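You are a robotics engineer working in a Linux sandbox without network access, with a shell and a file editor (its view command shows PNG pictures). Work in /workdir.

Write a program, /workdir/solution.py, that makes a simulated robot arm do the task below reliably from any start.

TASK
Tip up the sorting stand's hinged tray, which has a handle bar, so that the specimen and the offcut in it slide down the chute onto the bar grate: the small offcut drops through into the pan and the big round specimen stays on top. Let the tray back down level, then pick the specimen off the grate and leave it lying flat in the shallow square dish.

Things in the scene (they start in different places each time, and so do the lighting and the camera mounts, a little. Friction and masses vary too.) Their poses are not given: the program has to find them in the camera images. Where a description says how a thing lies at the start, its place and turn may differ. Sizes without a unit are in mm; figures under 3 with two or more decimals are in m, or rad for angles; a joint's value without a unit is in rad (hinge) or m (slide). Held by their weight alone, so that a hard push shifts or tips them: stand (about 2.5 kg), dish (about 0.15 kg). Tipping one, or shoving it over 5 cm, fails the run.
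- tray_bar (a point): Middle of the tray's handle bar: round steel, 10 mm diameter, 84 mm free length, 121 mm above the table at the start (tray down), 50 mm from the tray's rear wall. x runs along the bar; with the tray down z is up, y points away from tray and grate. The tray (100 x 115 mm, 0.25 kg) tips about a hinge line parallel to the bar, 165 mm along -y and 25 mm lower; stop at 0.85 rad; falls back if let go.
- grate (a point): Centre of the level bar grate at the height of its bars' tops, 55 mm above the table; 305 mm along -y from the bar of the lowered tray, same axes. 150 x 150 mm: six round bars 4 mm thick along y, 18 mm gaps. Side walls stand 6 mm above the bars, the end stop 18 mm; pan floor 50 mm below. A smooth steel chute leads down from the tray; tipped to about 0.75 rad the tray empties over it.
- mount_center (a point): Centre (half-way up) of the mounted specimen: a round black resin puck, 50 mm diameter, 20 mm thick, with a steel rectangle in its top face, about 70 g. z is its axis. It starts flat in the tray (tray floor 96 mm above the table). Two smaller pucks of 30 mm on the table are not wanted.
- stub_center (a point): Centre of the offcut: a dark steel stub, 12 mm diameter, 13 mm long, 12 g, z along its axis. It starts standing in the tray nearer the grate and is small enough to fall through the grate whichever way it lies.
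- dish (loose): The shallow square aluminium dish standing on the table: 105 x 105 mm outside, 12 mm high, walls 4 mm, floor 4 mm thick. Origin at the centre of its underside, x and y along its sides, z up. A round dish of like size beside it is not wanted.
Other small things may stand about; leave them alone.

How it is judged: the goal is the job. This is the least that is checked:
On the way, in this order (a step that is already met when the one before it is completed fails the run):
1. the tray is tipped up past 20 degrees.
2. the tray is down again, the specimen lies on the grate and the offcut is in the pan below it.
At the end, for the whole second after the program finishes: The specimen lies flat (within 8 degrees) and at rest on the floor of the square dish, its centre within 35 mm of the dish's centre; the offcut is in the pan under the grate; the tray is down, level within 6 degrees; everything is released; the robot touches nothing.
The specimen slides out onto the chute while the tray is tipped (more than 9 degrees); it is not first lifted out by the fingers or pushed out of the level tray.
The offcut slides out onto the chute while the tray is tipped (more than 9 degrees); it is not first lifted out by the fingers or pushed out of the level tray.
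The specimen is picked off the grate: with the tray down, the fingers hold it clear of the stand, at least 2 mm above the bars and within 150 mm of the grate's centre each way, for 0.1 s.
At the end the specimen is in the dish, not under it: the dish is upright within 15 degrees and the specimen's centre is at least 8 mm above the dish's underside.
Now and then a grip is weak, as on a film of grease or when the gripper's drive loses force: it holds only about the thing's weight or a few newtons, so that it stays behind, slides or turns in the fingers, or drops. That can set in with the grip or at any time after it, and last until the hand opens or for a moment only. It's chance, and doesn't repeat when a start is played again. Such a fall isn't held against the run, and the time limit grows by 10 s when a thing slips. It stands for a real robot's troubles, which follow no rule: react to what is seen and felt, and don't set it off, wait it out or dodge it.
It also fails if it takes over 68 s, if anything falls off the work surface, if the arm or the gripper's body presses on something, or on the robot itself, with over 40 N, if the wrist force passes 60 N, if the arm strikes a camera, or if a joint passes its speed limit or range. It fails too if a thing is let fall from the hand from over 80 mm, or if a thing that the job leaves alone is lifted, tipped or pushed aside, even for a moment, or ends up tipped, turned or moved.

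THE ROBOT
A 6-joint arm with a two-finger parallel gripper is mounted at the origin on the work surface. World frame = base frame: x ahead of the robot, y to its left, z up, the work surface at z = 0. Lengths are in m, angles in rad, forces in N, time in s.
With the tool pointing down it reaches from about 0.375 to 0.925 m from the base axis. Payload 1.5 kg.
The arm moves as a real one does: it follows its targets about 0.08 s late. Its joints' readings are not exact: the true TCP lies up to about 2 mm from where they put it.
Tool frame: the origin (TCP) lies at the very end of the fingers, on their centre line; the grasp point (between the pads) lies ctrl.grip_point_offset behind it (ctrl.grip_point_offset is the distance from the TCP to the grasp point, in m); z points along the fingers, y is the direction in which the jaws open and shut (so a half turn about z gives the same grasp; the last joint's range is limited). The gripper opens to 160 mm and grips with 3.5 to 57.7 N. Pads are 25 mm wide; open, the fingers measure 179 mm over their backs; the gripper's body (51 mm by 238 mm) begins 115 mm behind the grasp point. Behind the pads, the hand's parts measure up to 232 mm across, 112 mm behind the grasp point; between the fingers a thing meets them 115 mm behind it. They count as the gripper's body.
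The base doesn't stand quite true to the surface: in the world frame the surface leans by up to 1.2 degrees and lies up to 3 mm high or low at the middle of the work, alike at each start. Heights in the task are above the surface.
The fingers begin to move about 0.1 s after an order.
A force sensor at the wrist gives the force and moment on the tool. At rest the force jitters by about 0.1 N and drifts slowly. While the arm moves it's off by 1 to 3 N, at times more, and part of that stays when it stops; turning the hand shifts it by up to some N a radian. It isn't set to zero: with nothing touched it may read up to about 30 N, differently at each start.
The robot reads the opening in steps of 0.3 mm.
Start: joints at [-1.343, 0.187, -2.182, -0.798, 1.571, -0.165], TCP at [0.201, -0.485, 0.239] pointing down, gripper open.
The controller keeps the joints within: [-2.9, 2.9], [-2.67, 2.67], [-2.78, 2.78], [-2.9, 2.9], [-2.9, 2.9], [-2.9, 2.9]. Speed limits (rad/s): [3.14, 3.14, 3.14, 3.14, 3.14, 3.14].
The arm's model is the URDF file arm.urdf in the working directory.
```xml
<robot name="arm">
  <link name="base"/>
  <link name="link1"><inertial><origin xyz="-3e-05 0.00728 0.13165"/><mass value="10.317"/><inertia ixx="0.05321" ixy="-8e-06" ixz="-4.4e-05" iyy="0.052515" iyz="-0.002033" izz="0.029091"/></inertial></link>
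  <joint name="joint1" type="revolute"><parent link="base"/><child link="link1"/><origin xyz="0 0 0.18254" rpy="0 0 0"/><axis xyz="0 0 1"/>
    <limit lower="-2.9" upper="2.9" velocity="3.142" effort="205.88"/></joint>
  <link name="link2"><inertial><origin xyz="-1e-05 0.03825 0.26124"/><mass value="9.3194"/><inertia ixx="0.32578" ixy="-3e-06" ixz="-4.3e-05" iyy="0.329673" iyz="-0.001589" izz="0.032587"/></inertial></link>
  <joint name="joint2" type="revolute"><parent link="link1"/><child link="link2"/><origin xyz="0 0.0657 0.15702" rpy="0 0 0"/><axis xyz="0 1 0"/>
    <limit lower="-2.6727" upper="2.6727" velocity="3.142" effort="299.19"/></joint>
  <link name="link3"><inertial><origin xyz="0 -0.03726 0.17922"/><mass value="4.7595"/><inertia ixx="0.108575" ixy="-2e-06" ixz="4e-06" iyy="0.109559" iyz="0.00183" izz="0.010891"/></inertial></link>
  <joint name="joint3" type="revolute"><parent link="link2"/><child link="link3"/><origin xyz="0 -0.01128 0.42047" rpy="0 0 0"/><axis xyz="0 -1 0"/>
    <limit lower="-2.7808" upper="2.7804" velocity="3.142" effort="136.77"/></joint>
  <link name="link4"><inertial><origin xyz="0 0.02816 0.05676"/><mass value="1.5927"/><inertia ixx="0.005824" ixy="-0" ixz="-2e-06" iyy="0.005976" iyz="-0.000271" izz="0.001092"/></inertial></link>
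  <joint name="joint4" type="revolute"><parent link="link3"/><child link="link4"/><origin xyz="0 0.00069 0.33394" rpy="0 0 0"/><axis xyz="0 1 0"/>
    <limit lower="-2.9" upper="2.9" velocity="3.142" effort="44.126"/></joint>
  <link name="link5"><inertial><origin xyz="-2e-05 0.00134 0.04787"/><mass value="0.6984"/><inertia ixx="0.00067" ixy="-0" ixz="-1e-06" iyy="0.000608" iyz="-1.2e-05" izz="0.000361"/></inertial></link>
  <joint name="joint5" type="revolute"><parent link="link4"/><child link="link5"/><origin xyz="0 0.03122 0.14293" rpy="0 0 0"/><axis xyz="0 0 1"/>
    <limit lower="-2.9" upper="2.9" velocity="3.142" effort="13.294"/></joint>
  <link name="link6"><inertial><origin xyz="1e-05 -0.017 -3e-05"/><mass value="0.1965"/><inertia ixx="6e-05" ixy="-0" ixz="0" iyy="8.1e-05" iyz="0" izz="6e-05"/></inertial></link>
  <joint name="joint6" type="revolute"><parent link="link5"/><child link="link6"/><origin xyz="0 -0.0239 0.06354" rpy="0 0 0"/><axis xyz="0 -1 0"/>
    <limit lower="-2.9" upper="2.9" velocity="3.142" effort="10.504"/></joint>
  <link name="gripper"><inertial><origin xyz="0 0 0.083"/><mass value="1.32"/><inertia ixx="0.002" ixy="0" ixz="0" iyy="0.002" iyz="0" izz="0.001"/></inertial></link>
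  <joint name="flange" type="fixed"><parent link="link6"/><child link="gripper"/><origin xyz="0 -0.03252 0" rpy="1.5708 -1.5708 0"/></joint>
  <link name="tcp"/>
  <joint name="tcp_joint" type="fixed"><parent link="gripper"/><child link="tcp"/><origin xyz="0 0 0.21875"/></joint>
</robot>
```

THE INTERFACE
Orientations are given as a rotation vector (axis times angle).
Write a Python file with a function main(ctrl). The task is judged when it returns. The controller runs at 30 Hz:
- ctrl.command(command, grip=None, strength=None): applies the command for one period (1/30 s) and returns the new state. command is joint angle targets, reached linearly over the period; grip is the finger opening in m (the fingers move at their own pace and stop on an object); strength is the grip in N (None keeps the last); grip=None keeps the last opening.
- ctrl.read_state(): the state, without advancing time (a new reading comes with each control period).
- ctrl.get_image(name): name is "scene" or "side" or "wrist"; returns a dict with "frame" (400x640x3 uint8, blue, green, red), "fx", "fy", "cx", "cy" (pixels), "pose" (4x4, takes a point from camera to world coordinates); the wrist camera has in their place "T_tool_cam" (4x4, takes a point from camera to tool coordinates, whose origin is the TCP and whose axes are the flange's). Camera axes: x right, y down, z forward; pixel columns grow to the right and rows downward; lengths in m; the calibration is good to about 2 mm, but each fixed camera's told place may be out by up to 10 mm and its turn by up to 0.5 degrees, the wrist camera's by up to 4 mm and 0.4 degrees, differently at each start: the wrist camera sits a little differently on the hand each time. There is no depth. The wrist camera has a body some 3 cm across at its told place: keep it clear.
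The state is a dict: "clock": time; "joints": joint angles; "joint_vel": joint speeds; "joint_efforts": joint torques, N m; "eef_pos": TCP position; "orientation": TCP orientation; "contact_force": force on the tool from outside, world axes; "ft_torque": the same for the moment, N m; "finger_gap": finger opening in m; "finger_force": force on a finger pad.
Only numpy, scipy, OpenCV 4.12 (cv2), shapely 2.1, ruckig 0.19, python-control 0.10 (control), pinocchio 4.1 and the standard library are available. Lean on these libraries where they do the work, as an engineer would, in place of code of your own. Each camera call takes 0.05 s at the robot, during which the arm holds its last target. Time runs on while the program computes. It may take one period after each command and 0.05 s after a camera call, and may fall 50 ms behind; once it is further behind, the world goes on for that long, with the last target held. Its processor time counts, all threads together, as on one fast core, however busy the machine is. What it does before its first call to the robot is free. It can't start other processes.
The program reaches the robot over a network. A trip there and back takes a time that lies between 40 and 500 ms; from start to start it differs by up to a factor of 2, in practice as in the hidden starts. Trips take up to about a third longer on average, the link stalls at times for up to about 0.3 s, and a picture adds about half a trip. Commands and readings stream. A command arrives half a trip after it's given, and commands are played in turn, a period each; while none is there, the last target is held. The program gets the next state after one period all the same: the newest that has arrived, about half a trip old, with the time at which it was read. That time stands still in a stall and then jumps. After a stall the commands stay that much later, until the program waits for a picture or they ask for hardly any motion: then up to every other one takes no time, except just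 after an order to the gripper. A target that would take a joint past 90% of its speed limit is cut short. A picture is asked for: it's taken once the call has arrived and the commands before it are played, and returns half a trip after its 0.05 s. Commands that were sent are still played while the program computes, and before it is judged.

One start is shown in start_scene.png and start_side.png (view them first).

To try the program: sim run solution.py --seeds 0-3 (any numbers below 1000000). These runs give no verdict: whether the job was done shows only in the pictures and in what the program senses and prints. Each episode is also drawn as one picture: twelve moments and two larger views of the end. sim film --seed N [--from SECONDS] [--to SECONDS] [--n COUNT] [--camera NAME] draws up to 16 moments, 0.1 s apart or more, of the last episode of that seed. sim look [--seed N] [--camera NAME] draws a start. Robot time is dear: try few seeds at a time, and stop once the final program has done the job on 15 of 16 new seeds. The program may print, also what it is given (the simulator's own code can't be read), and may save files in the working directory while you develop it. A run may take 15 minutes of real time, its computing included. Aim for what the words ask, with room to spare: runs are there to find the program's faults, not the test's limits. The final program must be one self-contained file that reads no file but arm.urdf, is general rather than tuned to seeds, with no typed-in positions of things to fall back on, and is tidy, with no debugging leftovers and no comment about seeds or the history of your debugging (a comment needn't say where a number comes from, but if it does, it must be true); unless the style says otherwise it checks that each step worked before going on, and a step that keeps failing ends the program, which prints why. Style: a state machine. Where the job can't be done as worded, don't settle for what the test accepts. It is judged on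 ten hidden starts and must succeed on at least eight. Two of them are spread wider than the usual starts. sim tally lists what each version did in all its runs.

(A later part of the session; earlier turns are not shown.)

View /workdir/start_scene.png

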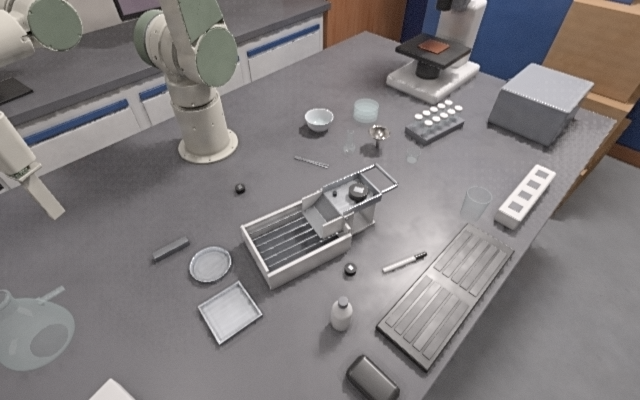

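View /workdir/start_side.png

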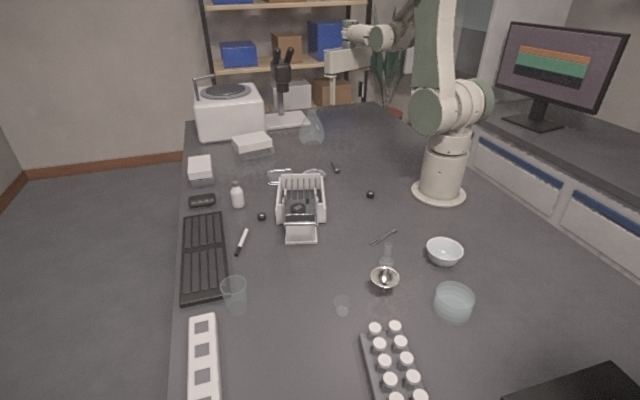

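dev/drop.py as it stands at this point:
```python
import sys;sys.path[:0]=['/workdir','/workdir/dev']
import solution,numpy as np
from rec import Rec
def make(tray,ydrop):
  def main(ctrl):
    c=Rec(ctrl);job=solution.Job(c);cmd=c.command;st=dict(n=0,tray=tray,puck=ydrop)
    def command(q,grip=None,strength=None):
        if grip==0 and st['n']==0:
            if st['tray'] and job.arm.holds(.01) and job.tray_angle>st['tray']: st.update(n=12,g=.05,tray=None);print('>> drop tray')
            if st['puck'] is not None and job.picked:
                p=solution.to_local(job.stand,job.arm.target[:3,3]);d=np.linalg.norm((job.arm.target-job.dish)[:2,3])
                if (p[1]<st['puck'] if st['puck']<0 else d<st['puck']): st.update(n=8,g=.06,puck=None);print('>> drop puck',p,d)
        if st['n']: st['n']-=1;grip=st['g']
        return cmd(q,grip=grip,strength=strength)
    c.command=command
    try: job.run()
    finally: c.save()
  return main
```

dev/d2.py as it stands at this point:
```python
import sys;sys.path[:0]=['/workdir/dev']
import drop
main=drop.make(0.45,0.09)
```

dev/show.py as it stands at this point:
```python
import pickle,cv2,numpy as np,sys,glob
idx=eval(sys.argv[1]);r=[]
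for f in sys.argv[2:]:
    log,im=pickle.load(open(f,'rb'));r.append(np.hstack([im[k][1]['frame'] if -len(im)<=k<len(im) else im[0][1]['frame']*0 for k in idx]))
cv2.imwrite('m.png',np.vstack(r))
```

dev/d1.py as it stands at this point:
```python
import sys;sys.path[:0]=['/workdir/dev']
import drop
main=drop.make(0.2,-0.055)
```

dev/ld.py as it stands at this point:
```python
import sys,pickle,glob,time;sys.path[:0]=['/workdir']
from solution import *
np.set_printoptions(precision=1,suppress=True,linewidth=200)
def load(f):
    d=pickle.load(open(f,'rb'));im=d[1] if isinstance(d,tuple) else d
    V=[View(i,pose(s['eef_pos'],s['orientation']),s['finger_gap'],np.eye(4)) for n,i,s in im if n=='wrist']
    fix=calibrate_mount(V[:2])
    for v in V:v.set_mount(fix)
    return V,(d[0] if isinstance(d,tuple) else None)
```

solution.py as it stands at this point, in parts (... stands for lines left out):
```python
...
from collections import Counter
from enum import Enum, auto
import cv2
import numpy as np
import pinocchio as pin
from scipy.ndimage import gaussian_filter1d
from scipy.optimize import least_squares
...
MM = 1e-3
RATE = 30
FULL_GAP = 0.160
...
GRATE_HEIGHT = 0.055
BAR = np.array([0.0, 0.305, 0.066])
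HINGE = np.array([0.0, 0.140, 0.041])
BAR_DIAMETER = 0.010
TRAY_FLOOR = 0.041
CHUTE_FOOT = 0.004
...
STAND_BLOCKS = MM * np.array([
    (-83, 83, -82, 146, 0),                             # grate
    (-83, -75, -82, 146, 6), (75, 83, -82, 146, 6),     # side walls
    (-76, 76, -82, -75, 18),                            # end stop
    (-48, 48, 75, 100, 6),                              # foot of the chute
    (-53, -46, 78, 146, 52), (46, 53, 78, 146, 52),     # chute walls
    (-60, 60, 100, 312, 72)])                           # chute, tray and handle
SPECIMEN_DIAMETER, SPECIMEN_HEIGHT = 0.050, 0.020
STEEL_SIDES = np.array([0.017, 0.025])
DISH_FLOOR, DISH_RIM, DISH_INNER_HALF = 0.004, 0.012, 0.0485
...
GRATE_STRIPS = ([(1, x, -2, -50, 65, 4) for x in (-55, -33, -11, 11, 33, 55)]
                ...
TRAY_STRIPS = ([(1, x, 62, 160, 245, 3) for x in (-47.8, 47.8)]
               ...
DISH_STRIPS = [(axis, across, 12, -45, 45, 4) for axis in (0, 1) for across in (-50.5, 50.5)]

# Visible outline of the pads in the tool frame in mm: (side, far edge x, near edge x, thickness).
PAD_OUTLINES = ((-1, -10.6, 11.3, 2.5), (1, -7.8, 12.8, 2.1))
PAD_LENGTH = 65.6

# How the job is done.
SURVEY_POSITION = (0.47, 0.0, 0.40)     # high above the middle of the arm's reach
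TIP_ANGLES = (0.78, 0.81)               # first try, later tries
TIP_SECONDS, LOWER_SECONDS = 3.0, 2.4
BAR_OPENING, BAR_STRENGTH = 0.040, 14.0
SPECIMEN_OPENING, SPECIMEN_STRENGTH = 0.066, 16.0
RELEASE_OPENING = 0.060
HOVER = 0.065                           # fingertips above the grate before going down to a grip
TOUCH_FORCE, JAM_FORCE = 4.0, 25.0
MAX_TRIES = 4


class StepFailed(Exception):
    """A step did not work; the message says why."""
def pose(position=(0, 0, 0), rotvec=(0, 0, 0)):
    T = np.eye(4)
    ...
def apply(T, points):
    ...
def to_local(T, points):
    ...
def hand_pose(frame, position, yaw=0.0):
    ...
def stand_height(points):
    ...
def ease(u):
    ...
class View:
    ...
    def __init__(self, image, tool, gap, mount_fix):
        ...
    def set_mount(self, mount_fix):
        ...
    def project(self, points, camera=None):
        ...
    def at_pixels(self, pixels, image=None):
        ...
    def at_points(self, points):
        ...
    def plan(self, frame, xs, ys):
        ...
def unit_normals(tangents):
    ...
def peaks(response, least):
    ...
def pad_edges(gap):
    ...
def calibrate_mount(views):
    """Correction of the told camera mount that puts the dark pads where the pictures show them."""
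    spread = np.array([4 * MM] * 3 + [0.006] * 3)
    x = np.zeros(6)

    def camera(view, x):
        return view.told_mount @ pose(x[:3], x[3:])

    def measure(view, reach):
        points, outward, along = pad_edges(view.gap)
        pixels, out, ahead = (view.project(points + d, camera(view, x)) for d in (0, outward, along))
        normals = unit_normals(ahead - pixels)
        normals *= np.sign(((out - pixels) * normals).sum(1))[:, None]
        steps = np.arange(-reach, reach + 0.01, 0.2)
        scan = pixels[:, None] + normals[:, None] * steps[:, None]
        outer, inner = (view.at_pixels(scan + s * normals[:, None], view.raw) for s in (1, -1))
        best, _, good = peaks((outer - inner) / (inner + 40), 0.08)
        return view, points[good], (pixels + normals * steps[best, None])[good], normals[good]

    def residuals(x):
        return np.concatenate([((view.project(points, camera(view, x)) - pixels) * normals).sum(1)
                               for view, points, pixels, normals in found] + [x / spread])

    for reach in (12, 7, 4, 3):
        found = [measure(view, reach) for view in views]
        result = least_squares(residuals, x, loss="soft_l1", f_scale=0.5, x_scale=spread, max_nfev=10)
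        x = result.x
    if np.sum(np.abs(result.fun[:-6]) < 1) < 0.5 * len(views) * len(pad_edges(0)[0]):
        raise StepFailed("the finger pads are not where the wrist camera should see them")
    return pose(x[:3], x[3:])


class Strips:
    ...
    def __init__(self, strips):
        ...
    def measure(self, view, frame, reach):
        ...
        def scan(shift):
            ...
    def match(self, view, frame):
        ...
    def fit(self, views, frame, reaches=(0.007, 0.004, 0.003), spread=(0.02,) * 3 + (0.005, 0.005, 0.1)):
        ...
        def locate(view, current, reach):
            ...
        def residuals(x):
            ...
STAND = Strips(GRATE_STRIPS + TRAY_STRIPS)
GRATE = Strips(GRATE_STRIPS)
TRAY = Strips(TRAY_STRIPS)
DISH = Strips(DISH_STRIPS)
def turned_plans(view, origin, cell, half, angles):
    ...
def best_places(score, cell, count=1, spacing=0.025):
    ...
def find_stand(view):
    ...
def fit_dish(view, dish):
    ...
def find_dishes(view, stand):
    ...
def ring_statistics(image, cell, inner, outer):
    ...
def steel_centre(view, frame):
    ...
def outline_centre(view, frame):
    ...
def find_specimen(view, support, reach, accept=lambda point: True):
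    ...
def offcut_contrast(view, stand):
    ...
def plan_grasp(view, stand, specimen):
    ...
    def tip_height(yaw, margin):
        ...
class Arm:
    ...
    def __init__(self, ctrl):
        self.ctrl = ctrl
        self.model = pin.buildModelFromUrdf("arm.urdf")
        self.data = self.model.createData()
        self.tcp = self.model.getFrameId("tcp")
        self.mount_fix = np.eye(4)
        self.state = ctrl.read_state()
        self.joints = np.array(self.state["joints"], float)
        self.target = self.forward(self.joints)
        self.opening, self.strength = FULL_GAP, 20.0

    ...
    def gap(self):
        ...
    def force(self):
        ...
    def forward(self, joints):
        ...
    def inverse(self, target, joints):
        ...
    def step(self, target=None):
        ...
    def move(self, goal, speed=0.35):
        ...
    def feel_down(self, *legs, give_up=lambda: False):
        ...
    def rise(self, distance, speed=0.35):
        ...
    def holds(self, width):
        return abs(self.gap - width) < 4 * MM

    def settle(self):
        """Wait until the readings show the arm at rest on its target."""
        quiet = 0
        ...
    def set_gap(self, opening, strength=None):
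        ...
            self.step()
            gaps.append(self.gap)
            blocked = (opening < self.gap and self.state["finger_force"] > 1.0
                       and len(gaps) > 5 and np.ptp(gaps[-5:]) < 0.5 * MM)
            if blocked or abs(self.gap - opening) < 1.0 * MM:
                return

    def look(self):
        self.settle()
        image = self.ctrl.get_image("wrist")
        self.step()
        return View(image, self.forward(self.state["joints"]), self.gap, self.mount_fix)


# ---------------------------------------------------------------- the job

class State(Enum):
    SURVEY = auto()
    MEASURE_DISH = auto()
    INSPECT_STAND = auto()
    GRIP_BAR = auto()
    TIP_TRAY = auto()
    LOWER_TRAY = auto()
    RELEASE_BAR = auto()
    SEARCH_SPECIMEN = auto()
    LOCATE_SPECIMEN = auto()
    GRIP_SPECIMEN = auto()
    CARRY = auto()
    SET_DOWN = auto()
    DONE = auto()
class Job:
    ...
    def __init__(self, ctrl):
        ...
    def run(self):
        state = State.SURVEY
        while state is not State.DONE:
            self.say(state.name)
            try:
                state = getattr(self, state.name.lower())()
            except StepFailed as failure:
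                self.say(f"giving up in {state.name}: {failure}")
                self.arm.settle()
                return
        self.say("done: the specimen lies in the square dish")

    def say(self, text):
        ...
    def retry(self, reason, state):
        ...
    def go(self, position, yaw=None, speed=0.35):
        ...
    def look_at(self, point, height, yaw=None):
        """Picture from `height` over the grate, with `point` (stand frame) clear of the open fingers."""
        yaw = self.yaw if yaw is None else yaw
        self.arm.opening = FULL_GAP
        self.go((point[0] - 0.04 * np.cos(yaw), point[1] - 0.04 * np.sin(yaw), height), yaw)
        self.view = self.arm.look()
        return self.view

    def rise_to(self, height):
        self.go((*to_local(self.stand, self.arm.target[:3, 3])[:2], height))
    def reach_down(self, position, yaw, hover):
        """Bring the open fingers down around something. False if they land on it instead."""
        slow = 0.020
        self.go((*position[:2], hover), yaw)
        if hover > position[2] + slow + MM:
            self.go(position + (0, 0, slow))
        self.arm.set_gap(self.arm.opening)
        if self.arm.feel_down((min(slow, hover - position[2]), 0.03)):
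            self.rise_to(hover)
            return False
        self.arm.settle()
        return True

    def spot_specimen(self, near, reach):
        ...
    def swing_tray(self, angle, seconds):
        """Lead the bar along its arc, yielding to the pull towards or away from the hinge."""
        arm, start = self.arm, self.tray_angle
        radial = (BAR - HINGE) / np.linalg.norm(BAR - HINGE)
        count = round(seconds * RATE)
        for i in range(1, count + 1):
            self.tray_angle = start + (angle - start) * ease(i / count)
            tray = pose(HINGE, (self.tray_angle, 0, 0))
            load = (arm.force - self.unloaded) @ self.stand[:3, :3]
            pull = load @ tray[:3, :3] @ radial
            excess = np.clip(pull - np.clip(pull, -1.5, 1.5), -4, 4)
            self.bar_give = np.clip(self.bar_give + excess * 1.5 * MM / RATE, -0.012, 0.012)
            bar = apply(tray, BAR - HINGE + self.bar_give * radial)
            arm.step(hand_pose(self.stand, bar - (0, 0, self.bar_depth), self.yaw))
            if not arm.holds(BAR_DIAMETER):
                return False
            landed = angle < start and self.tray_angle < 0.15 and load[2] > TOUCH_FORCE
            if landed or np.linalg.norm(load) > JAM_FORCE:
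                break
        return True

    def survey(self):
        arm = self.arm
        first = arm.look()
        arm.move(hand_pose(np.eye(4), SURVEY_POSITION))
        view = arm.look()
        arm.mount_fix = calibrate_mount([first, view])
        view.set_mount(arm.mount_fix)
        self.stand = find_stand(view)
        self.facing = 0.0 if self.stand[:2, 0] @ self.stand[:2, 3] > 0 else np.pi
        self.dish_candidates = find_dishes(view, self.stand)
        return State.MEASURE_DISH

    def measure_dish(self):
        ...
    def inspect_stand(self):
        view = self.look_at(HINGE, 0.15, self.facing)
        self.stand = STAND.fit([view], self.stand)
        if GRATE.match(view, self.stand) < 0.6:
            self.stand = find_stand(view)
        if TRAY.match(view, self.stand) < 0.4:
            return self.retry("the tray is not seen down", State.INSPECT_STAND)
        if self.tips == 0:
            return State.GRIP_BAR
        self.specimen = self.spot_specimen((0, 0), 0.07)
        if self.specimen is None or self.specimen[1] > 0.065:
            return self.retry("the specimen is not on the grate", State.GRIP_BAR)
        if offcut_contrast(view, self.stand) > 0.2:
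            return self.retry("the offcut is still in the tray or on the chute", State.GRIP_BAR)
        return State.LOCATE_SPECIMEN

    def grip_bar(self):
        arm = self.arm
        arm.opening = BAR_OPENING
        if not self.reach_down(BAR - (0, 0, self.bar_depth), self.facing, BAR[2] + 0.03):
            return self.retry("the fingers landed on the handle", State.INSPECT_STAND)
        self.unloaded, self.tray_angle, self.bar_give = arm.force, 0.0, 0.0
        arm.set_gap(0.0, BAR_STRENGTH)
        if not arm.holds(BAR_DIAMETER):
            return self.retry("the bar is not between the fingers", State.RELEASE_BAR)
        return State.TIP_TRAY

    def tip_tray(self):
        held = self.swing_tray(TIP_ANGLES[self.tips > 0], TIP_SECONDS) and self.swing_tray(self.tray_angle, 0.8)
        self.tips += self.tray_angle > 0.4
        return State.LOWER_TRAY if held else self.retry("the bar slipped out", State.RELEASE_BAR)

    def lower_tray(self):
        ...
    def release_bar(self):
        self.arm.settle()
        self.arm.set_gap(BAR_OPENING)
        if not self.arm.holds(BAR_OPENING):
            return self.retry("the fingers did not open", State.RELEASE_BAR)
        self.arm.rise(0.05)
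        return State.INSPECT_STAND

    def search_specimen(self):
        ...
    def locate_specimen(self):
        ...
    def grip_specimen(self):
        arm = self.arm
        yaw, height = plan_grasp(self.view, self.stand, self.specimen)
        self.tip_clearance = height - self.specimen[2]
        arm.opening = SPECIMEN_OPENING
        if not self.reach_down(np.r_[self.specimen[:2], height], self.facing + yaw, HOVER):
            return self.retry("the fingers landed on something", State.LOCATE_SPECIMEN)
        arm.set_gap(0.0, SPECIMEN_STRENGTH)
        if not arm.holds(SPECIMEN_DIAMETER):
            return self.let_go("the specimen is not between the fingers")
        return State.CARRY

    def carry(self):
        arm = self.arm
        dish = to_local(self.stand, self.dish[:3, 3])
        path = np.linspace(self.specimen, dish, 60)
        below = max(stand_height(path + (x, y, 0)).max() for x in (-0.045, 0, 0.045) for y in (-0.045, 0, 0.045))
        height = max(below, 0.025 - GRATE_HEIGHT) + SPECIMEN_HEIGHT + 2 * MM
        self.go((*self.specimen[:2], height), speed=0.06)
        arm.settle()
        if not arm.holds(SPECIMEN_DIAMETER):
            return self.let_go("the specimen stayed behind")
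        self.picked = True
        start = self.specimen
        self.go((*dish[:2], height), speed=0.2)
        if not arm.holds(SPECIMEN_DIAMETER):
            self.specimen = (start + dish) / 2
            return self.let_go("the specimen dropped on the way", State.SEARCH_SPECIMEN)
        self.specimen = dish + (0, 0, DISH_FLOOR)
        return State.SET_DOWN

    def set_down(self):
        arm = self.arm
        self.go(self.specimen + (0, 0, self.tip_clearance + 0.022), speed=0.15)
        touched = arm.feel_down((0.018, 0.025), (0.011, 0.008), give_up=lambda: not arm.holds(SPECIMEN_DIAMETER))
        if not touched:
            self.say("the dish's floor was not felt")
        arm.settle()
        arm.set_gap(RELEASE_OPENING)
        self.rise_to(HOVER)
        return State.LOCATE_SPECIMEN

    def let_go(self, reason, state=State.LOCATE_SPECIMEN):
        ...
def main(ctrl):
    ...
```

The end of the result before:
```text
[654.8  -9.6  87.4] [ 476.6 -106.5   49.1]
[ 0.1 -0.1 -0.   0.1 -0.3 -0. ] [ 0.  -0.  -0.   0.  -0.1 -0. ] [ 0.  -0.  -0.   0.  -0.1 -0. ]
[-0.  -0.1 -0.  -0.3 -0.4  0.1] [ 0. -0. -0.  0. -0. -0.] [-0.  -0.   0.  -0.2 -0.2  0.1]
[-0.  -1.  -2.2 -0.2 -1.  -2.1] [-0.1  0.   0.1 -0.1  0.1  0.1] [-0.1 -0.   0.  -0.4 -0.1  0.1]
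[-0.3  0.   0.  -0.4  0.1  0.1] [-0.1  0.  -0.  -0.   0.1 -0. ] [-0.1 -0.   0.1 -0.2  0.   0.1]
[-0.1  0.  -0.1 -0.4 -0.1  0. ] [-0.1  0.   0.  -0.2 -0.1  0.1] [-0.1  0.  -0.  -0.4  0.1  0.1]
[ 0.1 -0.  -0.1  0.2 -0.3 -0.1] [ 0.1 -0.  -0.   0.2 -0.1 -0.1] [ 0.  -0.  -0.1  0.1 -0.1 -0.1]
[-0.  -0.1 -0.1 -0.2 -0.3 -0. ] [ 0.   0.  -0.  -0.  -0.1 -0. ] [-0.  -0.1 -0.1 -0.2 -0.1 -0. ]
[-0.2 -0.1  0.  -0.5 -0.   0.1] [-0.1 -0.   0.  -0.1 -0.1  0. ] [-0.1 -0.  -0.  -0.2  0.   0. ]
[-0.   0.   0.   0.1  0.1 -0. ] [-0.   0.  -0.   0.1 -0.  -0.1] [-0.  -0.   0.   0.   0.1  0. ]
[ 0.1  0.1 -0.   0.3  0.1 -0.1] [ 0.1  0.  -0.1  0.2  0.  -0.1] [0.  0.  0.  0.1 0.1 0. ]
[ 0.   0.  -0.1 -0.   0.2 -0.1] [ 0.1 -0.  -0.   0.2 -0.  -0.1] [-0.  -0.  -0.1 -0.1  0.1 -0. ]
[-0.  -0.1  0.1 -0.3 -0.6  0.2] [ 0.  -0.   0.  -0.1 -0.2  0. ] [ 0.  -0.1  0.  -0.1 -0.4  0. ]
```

```bash
cd /workdir; python - <<'E'
s=open('solution.py').read()
def rep(a,b,n=1):
    global s
    assert s.count(a)==n,(a,s.count(a))
    s=s.replace(a,b)
rep('''    """Correction of the told camera mount that puts the dark pads where the pictures show them."""''',
'''    """Correction of the told camera mount that puts the dark pads where they are seen, or None."""''')
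rep('''    if np.sum(np.abs(result.fun[:-6]) < 1) < 0.5 * len(views) * len(pad_edges(0)[0]):
        raise StepFailed("the finger pads are not where the wrist camera should see them")
    return pose(x[:3], x[3:])''','''    matched = np.sum(np.abs(result.fun[:-6]) < 1) / (len(views) * len(pad_edges(0)[0]))
    return pose(x[:3], x[3:]) if matched > 0.5 else None''')
rep('''        self.mount_fix = np.eye(4)
''','''        self.mount_fix = np.eye(4)
        self.calibration_views, self.calibrated = [], False
''')
rep('''    def look(self):
        self.settle()
        image = self.ctrl.get_image("wrist")
        self.step()
        return View(image, self.forward(self.state["joints"]), self.gap, self.mount_fix)
''','''    def look(self):
        """Take a wrist picture at rest; the first few with the hand open also calibrate the camera."""
        self.settle()
        if not self.holds(self.opening):
            self.set_gap(self.opening)
        image = self.ctrl.get_image("wrist")
        self.step()
        view = View(image, self.forward(self.state["joints"]), self.gap, self.mount_fix)
        if self.holds(FULL_GAP) and (len(self.calibration_views) < 3 or not self.calibrated):
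            self.calibration_views.append(view)
            mount_fix = calibrate_mount(self.calibration_views)
            if mount_fix is not None:
                self.mount_fix, self.calibrated = mount_fix, True
                view.set_mount(mount_fix)
        return view
''')
rep('''        return abs(self.gap - width) < 4 * MM
''','''        return abs(self.gap - width) < 4 * MM

    def is_empty(self):
        return self.gap < 5 * MM
''')
rep('''        first = arm.look()
        arm.move(hand_pose(np.eye(4), SURVEY_POSITION))
        view = arm.look()
        arm.mount_fix = calibrate_mount([first, view])
        view.set_mount(arm.mount_fix)
''','''        arm.look()
        arm.opening = 0.005     # nearly shut, the fingers hide least of the table
        arm.move(hand_pose(np.eye(4), SURVEY_POSITION))
        view = arm.look()
''')
rep("(0.47, 0.0, 0.40) ","(0.53, 0.0, 0.42) ")
rep('''        self.stand = STAND.fit([view], self.stand)
''','''        if not self.arm.calibrated:
            return self.retry("the camera does not see the finger pads", State.INSPECT_STAND)
        self.stand = STAND.fit([view], self.stand)
''')
rep('''            if not arm.holds(BAR_DIAMETER):
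                return False''','''            if arm.is_empty():
                return False''')
rep('''        self.tips += self.tray_angle > 0.4
        return State.LOWER_TRAY if held else self.retry("the bar slipped out", State.RELEASE_BAR)
''','''        if not held:
            return self.retry("the bar slipped out", State.RELEASE_BAR)
        if self.tray_angle < 0.6:
            return self.retry("the tray jammed", State.LOWER_TRAY)
        self.tips += 1
        return State.LOWER_TRAY
''')
rep('''        self.arm.settle()
        self.arm.set_gap(BAR_OPENING)''','''        self.arm.set_gap(BAR_OPENING)''')
rep('''        height = max(below, 0.025 - GRATE_HEIGHT) + SPECIMEN_HEIGHT + 2 * MM
        self.go((*self.specimen[:2], height), speed=0.06)
        arm.settle()
        if not arm.holds(SPECIMEN_DIAMETER):''','''        height = max(HOVER, below + SPECIMEN_HEIGHT + 2 * MM)
        self.go((*self.specimen[:2], height), speed=0.06)
        arm.settle()
        if arm.is_empty():''')
rep('''        if not arm.holds(SPECIMEN_DIAMETER):
            self.specimen = (start''','''        arm.settle()
        if arm.is_empty():
            self.specimen = (start''')
rep("give_up=lambda: not arm.holds(SPECIMEN_DIAMETER))","give_up=arm.is_empty)")
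rep("HOVER = 0.065                           # fingertips above the grate before going down to a grip","HOVER = 0.060                           # fingertips above the grate when travelling; clears the bench's things")
rep('''            self.say("the dish's floor was not felt")''','''            self.say("the specimen slipped out" if arm.is_empty() else "the dish's floor was not felt")''')
open('solution.py','w').write(s)
E
sed -i 's/fix=calibrate_mount(V\[:2\])/fix=calibrate_mount([v for v in V if v.gap>.15][:3])/' dev/ld.py
mk(){ echo "import sys;sys.path[:0]=['/workdir/dev']
import drop
main=drop.make($2,$3)" > dev/$1.py; }; mk d1 None -0.068; mk d2 None 0.13
mv data/r_* data/b; sim run dev/d1.py --seeds 12-14 | grep -v -E ' s  [A-Z_]+$'; sim run dev/d2.py --seeds 15-17| grep -v -E ' s  [A-Z_]+$';python dev/show.py "(6,7,-1)" data/r_*
```

View /workdir/m.png

```text
seed 12: ran (30.29 s, 0.43 s of it while the program computed)
  peaks (forces smoothed over 0.04 s; joint_speed as a share of its limit): {'wrist_N': 4.34, 'joint_speed': 0.46}
  printed:
    data/r_18463_20265.pkl
    >> drop puck [ 0.0059905  -0.07417646  0.06      ] 0.2766896079601134
     25.5 s  the specimen dropped on the way: trying again
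     27.3 s  the specimen is not seen lying flat anywhere: trying again
     27.8 s  the specimen is not seen lying flat anywhere: trying again
     28.3 s  the specimen is not seen lying flat anywhere: trying again
     28.8 s  giving up in SEARCH_SPECIMEN: the specimen is not seen lying flat anywhere, 4 times
seed 13: ran (31.61 s, 0.52 s of it while the program computed)
  peaks (forces smoothed over 0.04 s; joint_speed as a share of its limit): {'wrist_N': 7.18, 'joint_speed': 0.58}
  printed:
    data/r_18463_20267.pkl
    >> drop puck [-0.00240226 -0.0735963   0.06      ] 0.23687786424185195
     26.7 s  the specimen dropped on the way: trying again
     28.6 s  the specimen is not seen lying flat anywhere: trying again
     29.1 s  the specimen is not seen lying flat anywhere: trying again
     29.6 s  the specimen is not seen lying flat anywhere: trying again
     30.1 s  giving up in SEARCH_SPECIMEN: the specimen is not seen lying flat anywhere, 4 times
seed 14: ran (30.38 s, 0.45 s of it while the program computed)
  peaks (forces smoothed over 0.04 s; joint_speed as a share of its limit): {'wrist_N': 5.65, 'joint_speed': 0.44}
  printed:
    data/r_18464_20269.pkl
    >> drop puck [ 0.02206498 -0.0716178   0.06      ] 0.20768068393030276
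     25.6 s  the specimen dropped on the way: trying again
     27.4 s  the specimen is not seen lying flat anywhere: trying again
     27.9 s  the specimen is not seen lying flat anywhere: trying again
     28.4 s  the specimen is not seen lying flat anywhere: trying again
     28.9 s  giving up in SEARCH_SPECIMEN: the specimen is not seen lying flat anywhere, 4 times
seed 12 drawn, picture: /workdir/pics/film_25_12.png
seed 13 drawn, picture: /workdir/pics/film_25_13.png
seed 14 drawn, picture: /workdir/pics/film_25_14.png
3 run
seed 15: ran (42.35 s, 0.18 s of it while the program computed)
  peaks (forces smoothed over 0.04 s; joint_speed as a share of its limit): {'wrist_N': 6.94, 'joint_speed': 0.46}
  printed:
    data/r_18584_23589.pkl
    >> drop puck [ 0.11249795 -0.20139649  0.06      ] 0.1250999849911035
     26.3 s  the specimen dropped on the way: trying again
     29.8 s  the specimen is 73 mm from the dish's centre
     29.8 s  the specimen is not in the dish: trying again
     41.0 s  the specimen is 5 mm from the dish's centre
     41.0 s  done: the specimen lies in the square dish
seed 16: ran (53.76 s, 0.17 s of it while the program computed)
  peaks (forces smoothed over 0.04 s; joint_speed as a share of its limit): {'wrist_N': 13.45, 'joint_speed': 0.46}
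  printed:
    data/r_18585_23590.pkl
     17.8 s  the specimen is not on the grate: trying again
     29.1 s  the specimen is not on the grate: trying again
     40.8 s  the specimen is not on the grate: trying again
     52.1 s  giving up in INSPECT_STAND: the specimen is not on the grate, 4 times
seed 17: ran (41.53 s, 0.25 s of it while the program computed)
  peaks (forces smoothed over 0.04 s; joint_speed as a share of its limit): {'wrist_N': 12.41, 'joint_speed': 0.59}
  printed:
    data/r_18584_23591.pkl
    >> drop puck [-0.03727277 -0.11747411  0.06      ] 0.12320157756772881
     25.9 s  the specimen dropped on the way: trying again
     29.7 s  the specimen is 78 mm from the dish's centre
     29.7 s  the specimen is not in the dish: trying again
     40.2 s  the specimen is 5 mm from the dish's centre
     40.2 s  done: the specimen lies in the square dish
seed 15 drawn, picture: /workdir/pics/film_28_15.png
seed 16 drawn, picture: /workdir/pics/film_28_16.png
seed 17 drawn, picture: /workdir/pics/film_28_17.png
3 run
```

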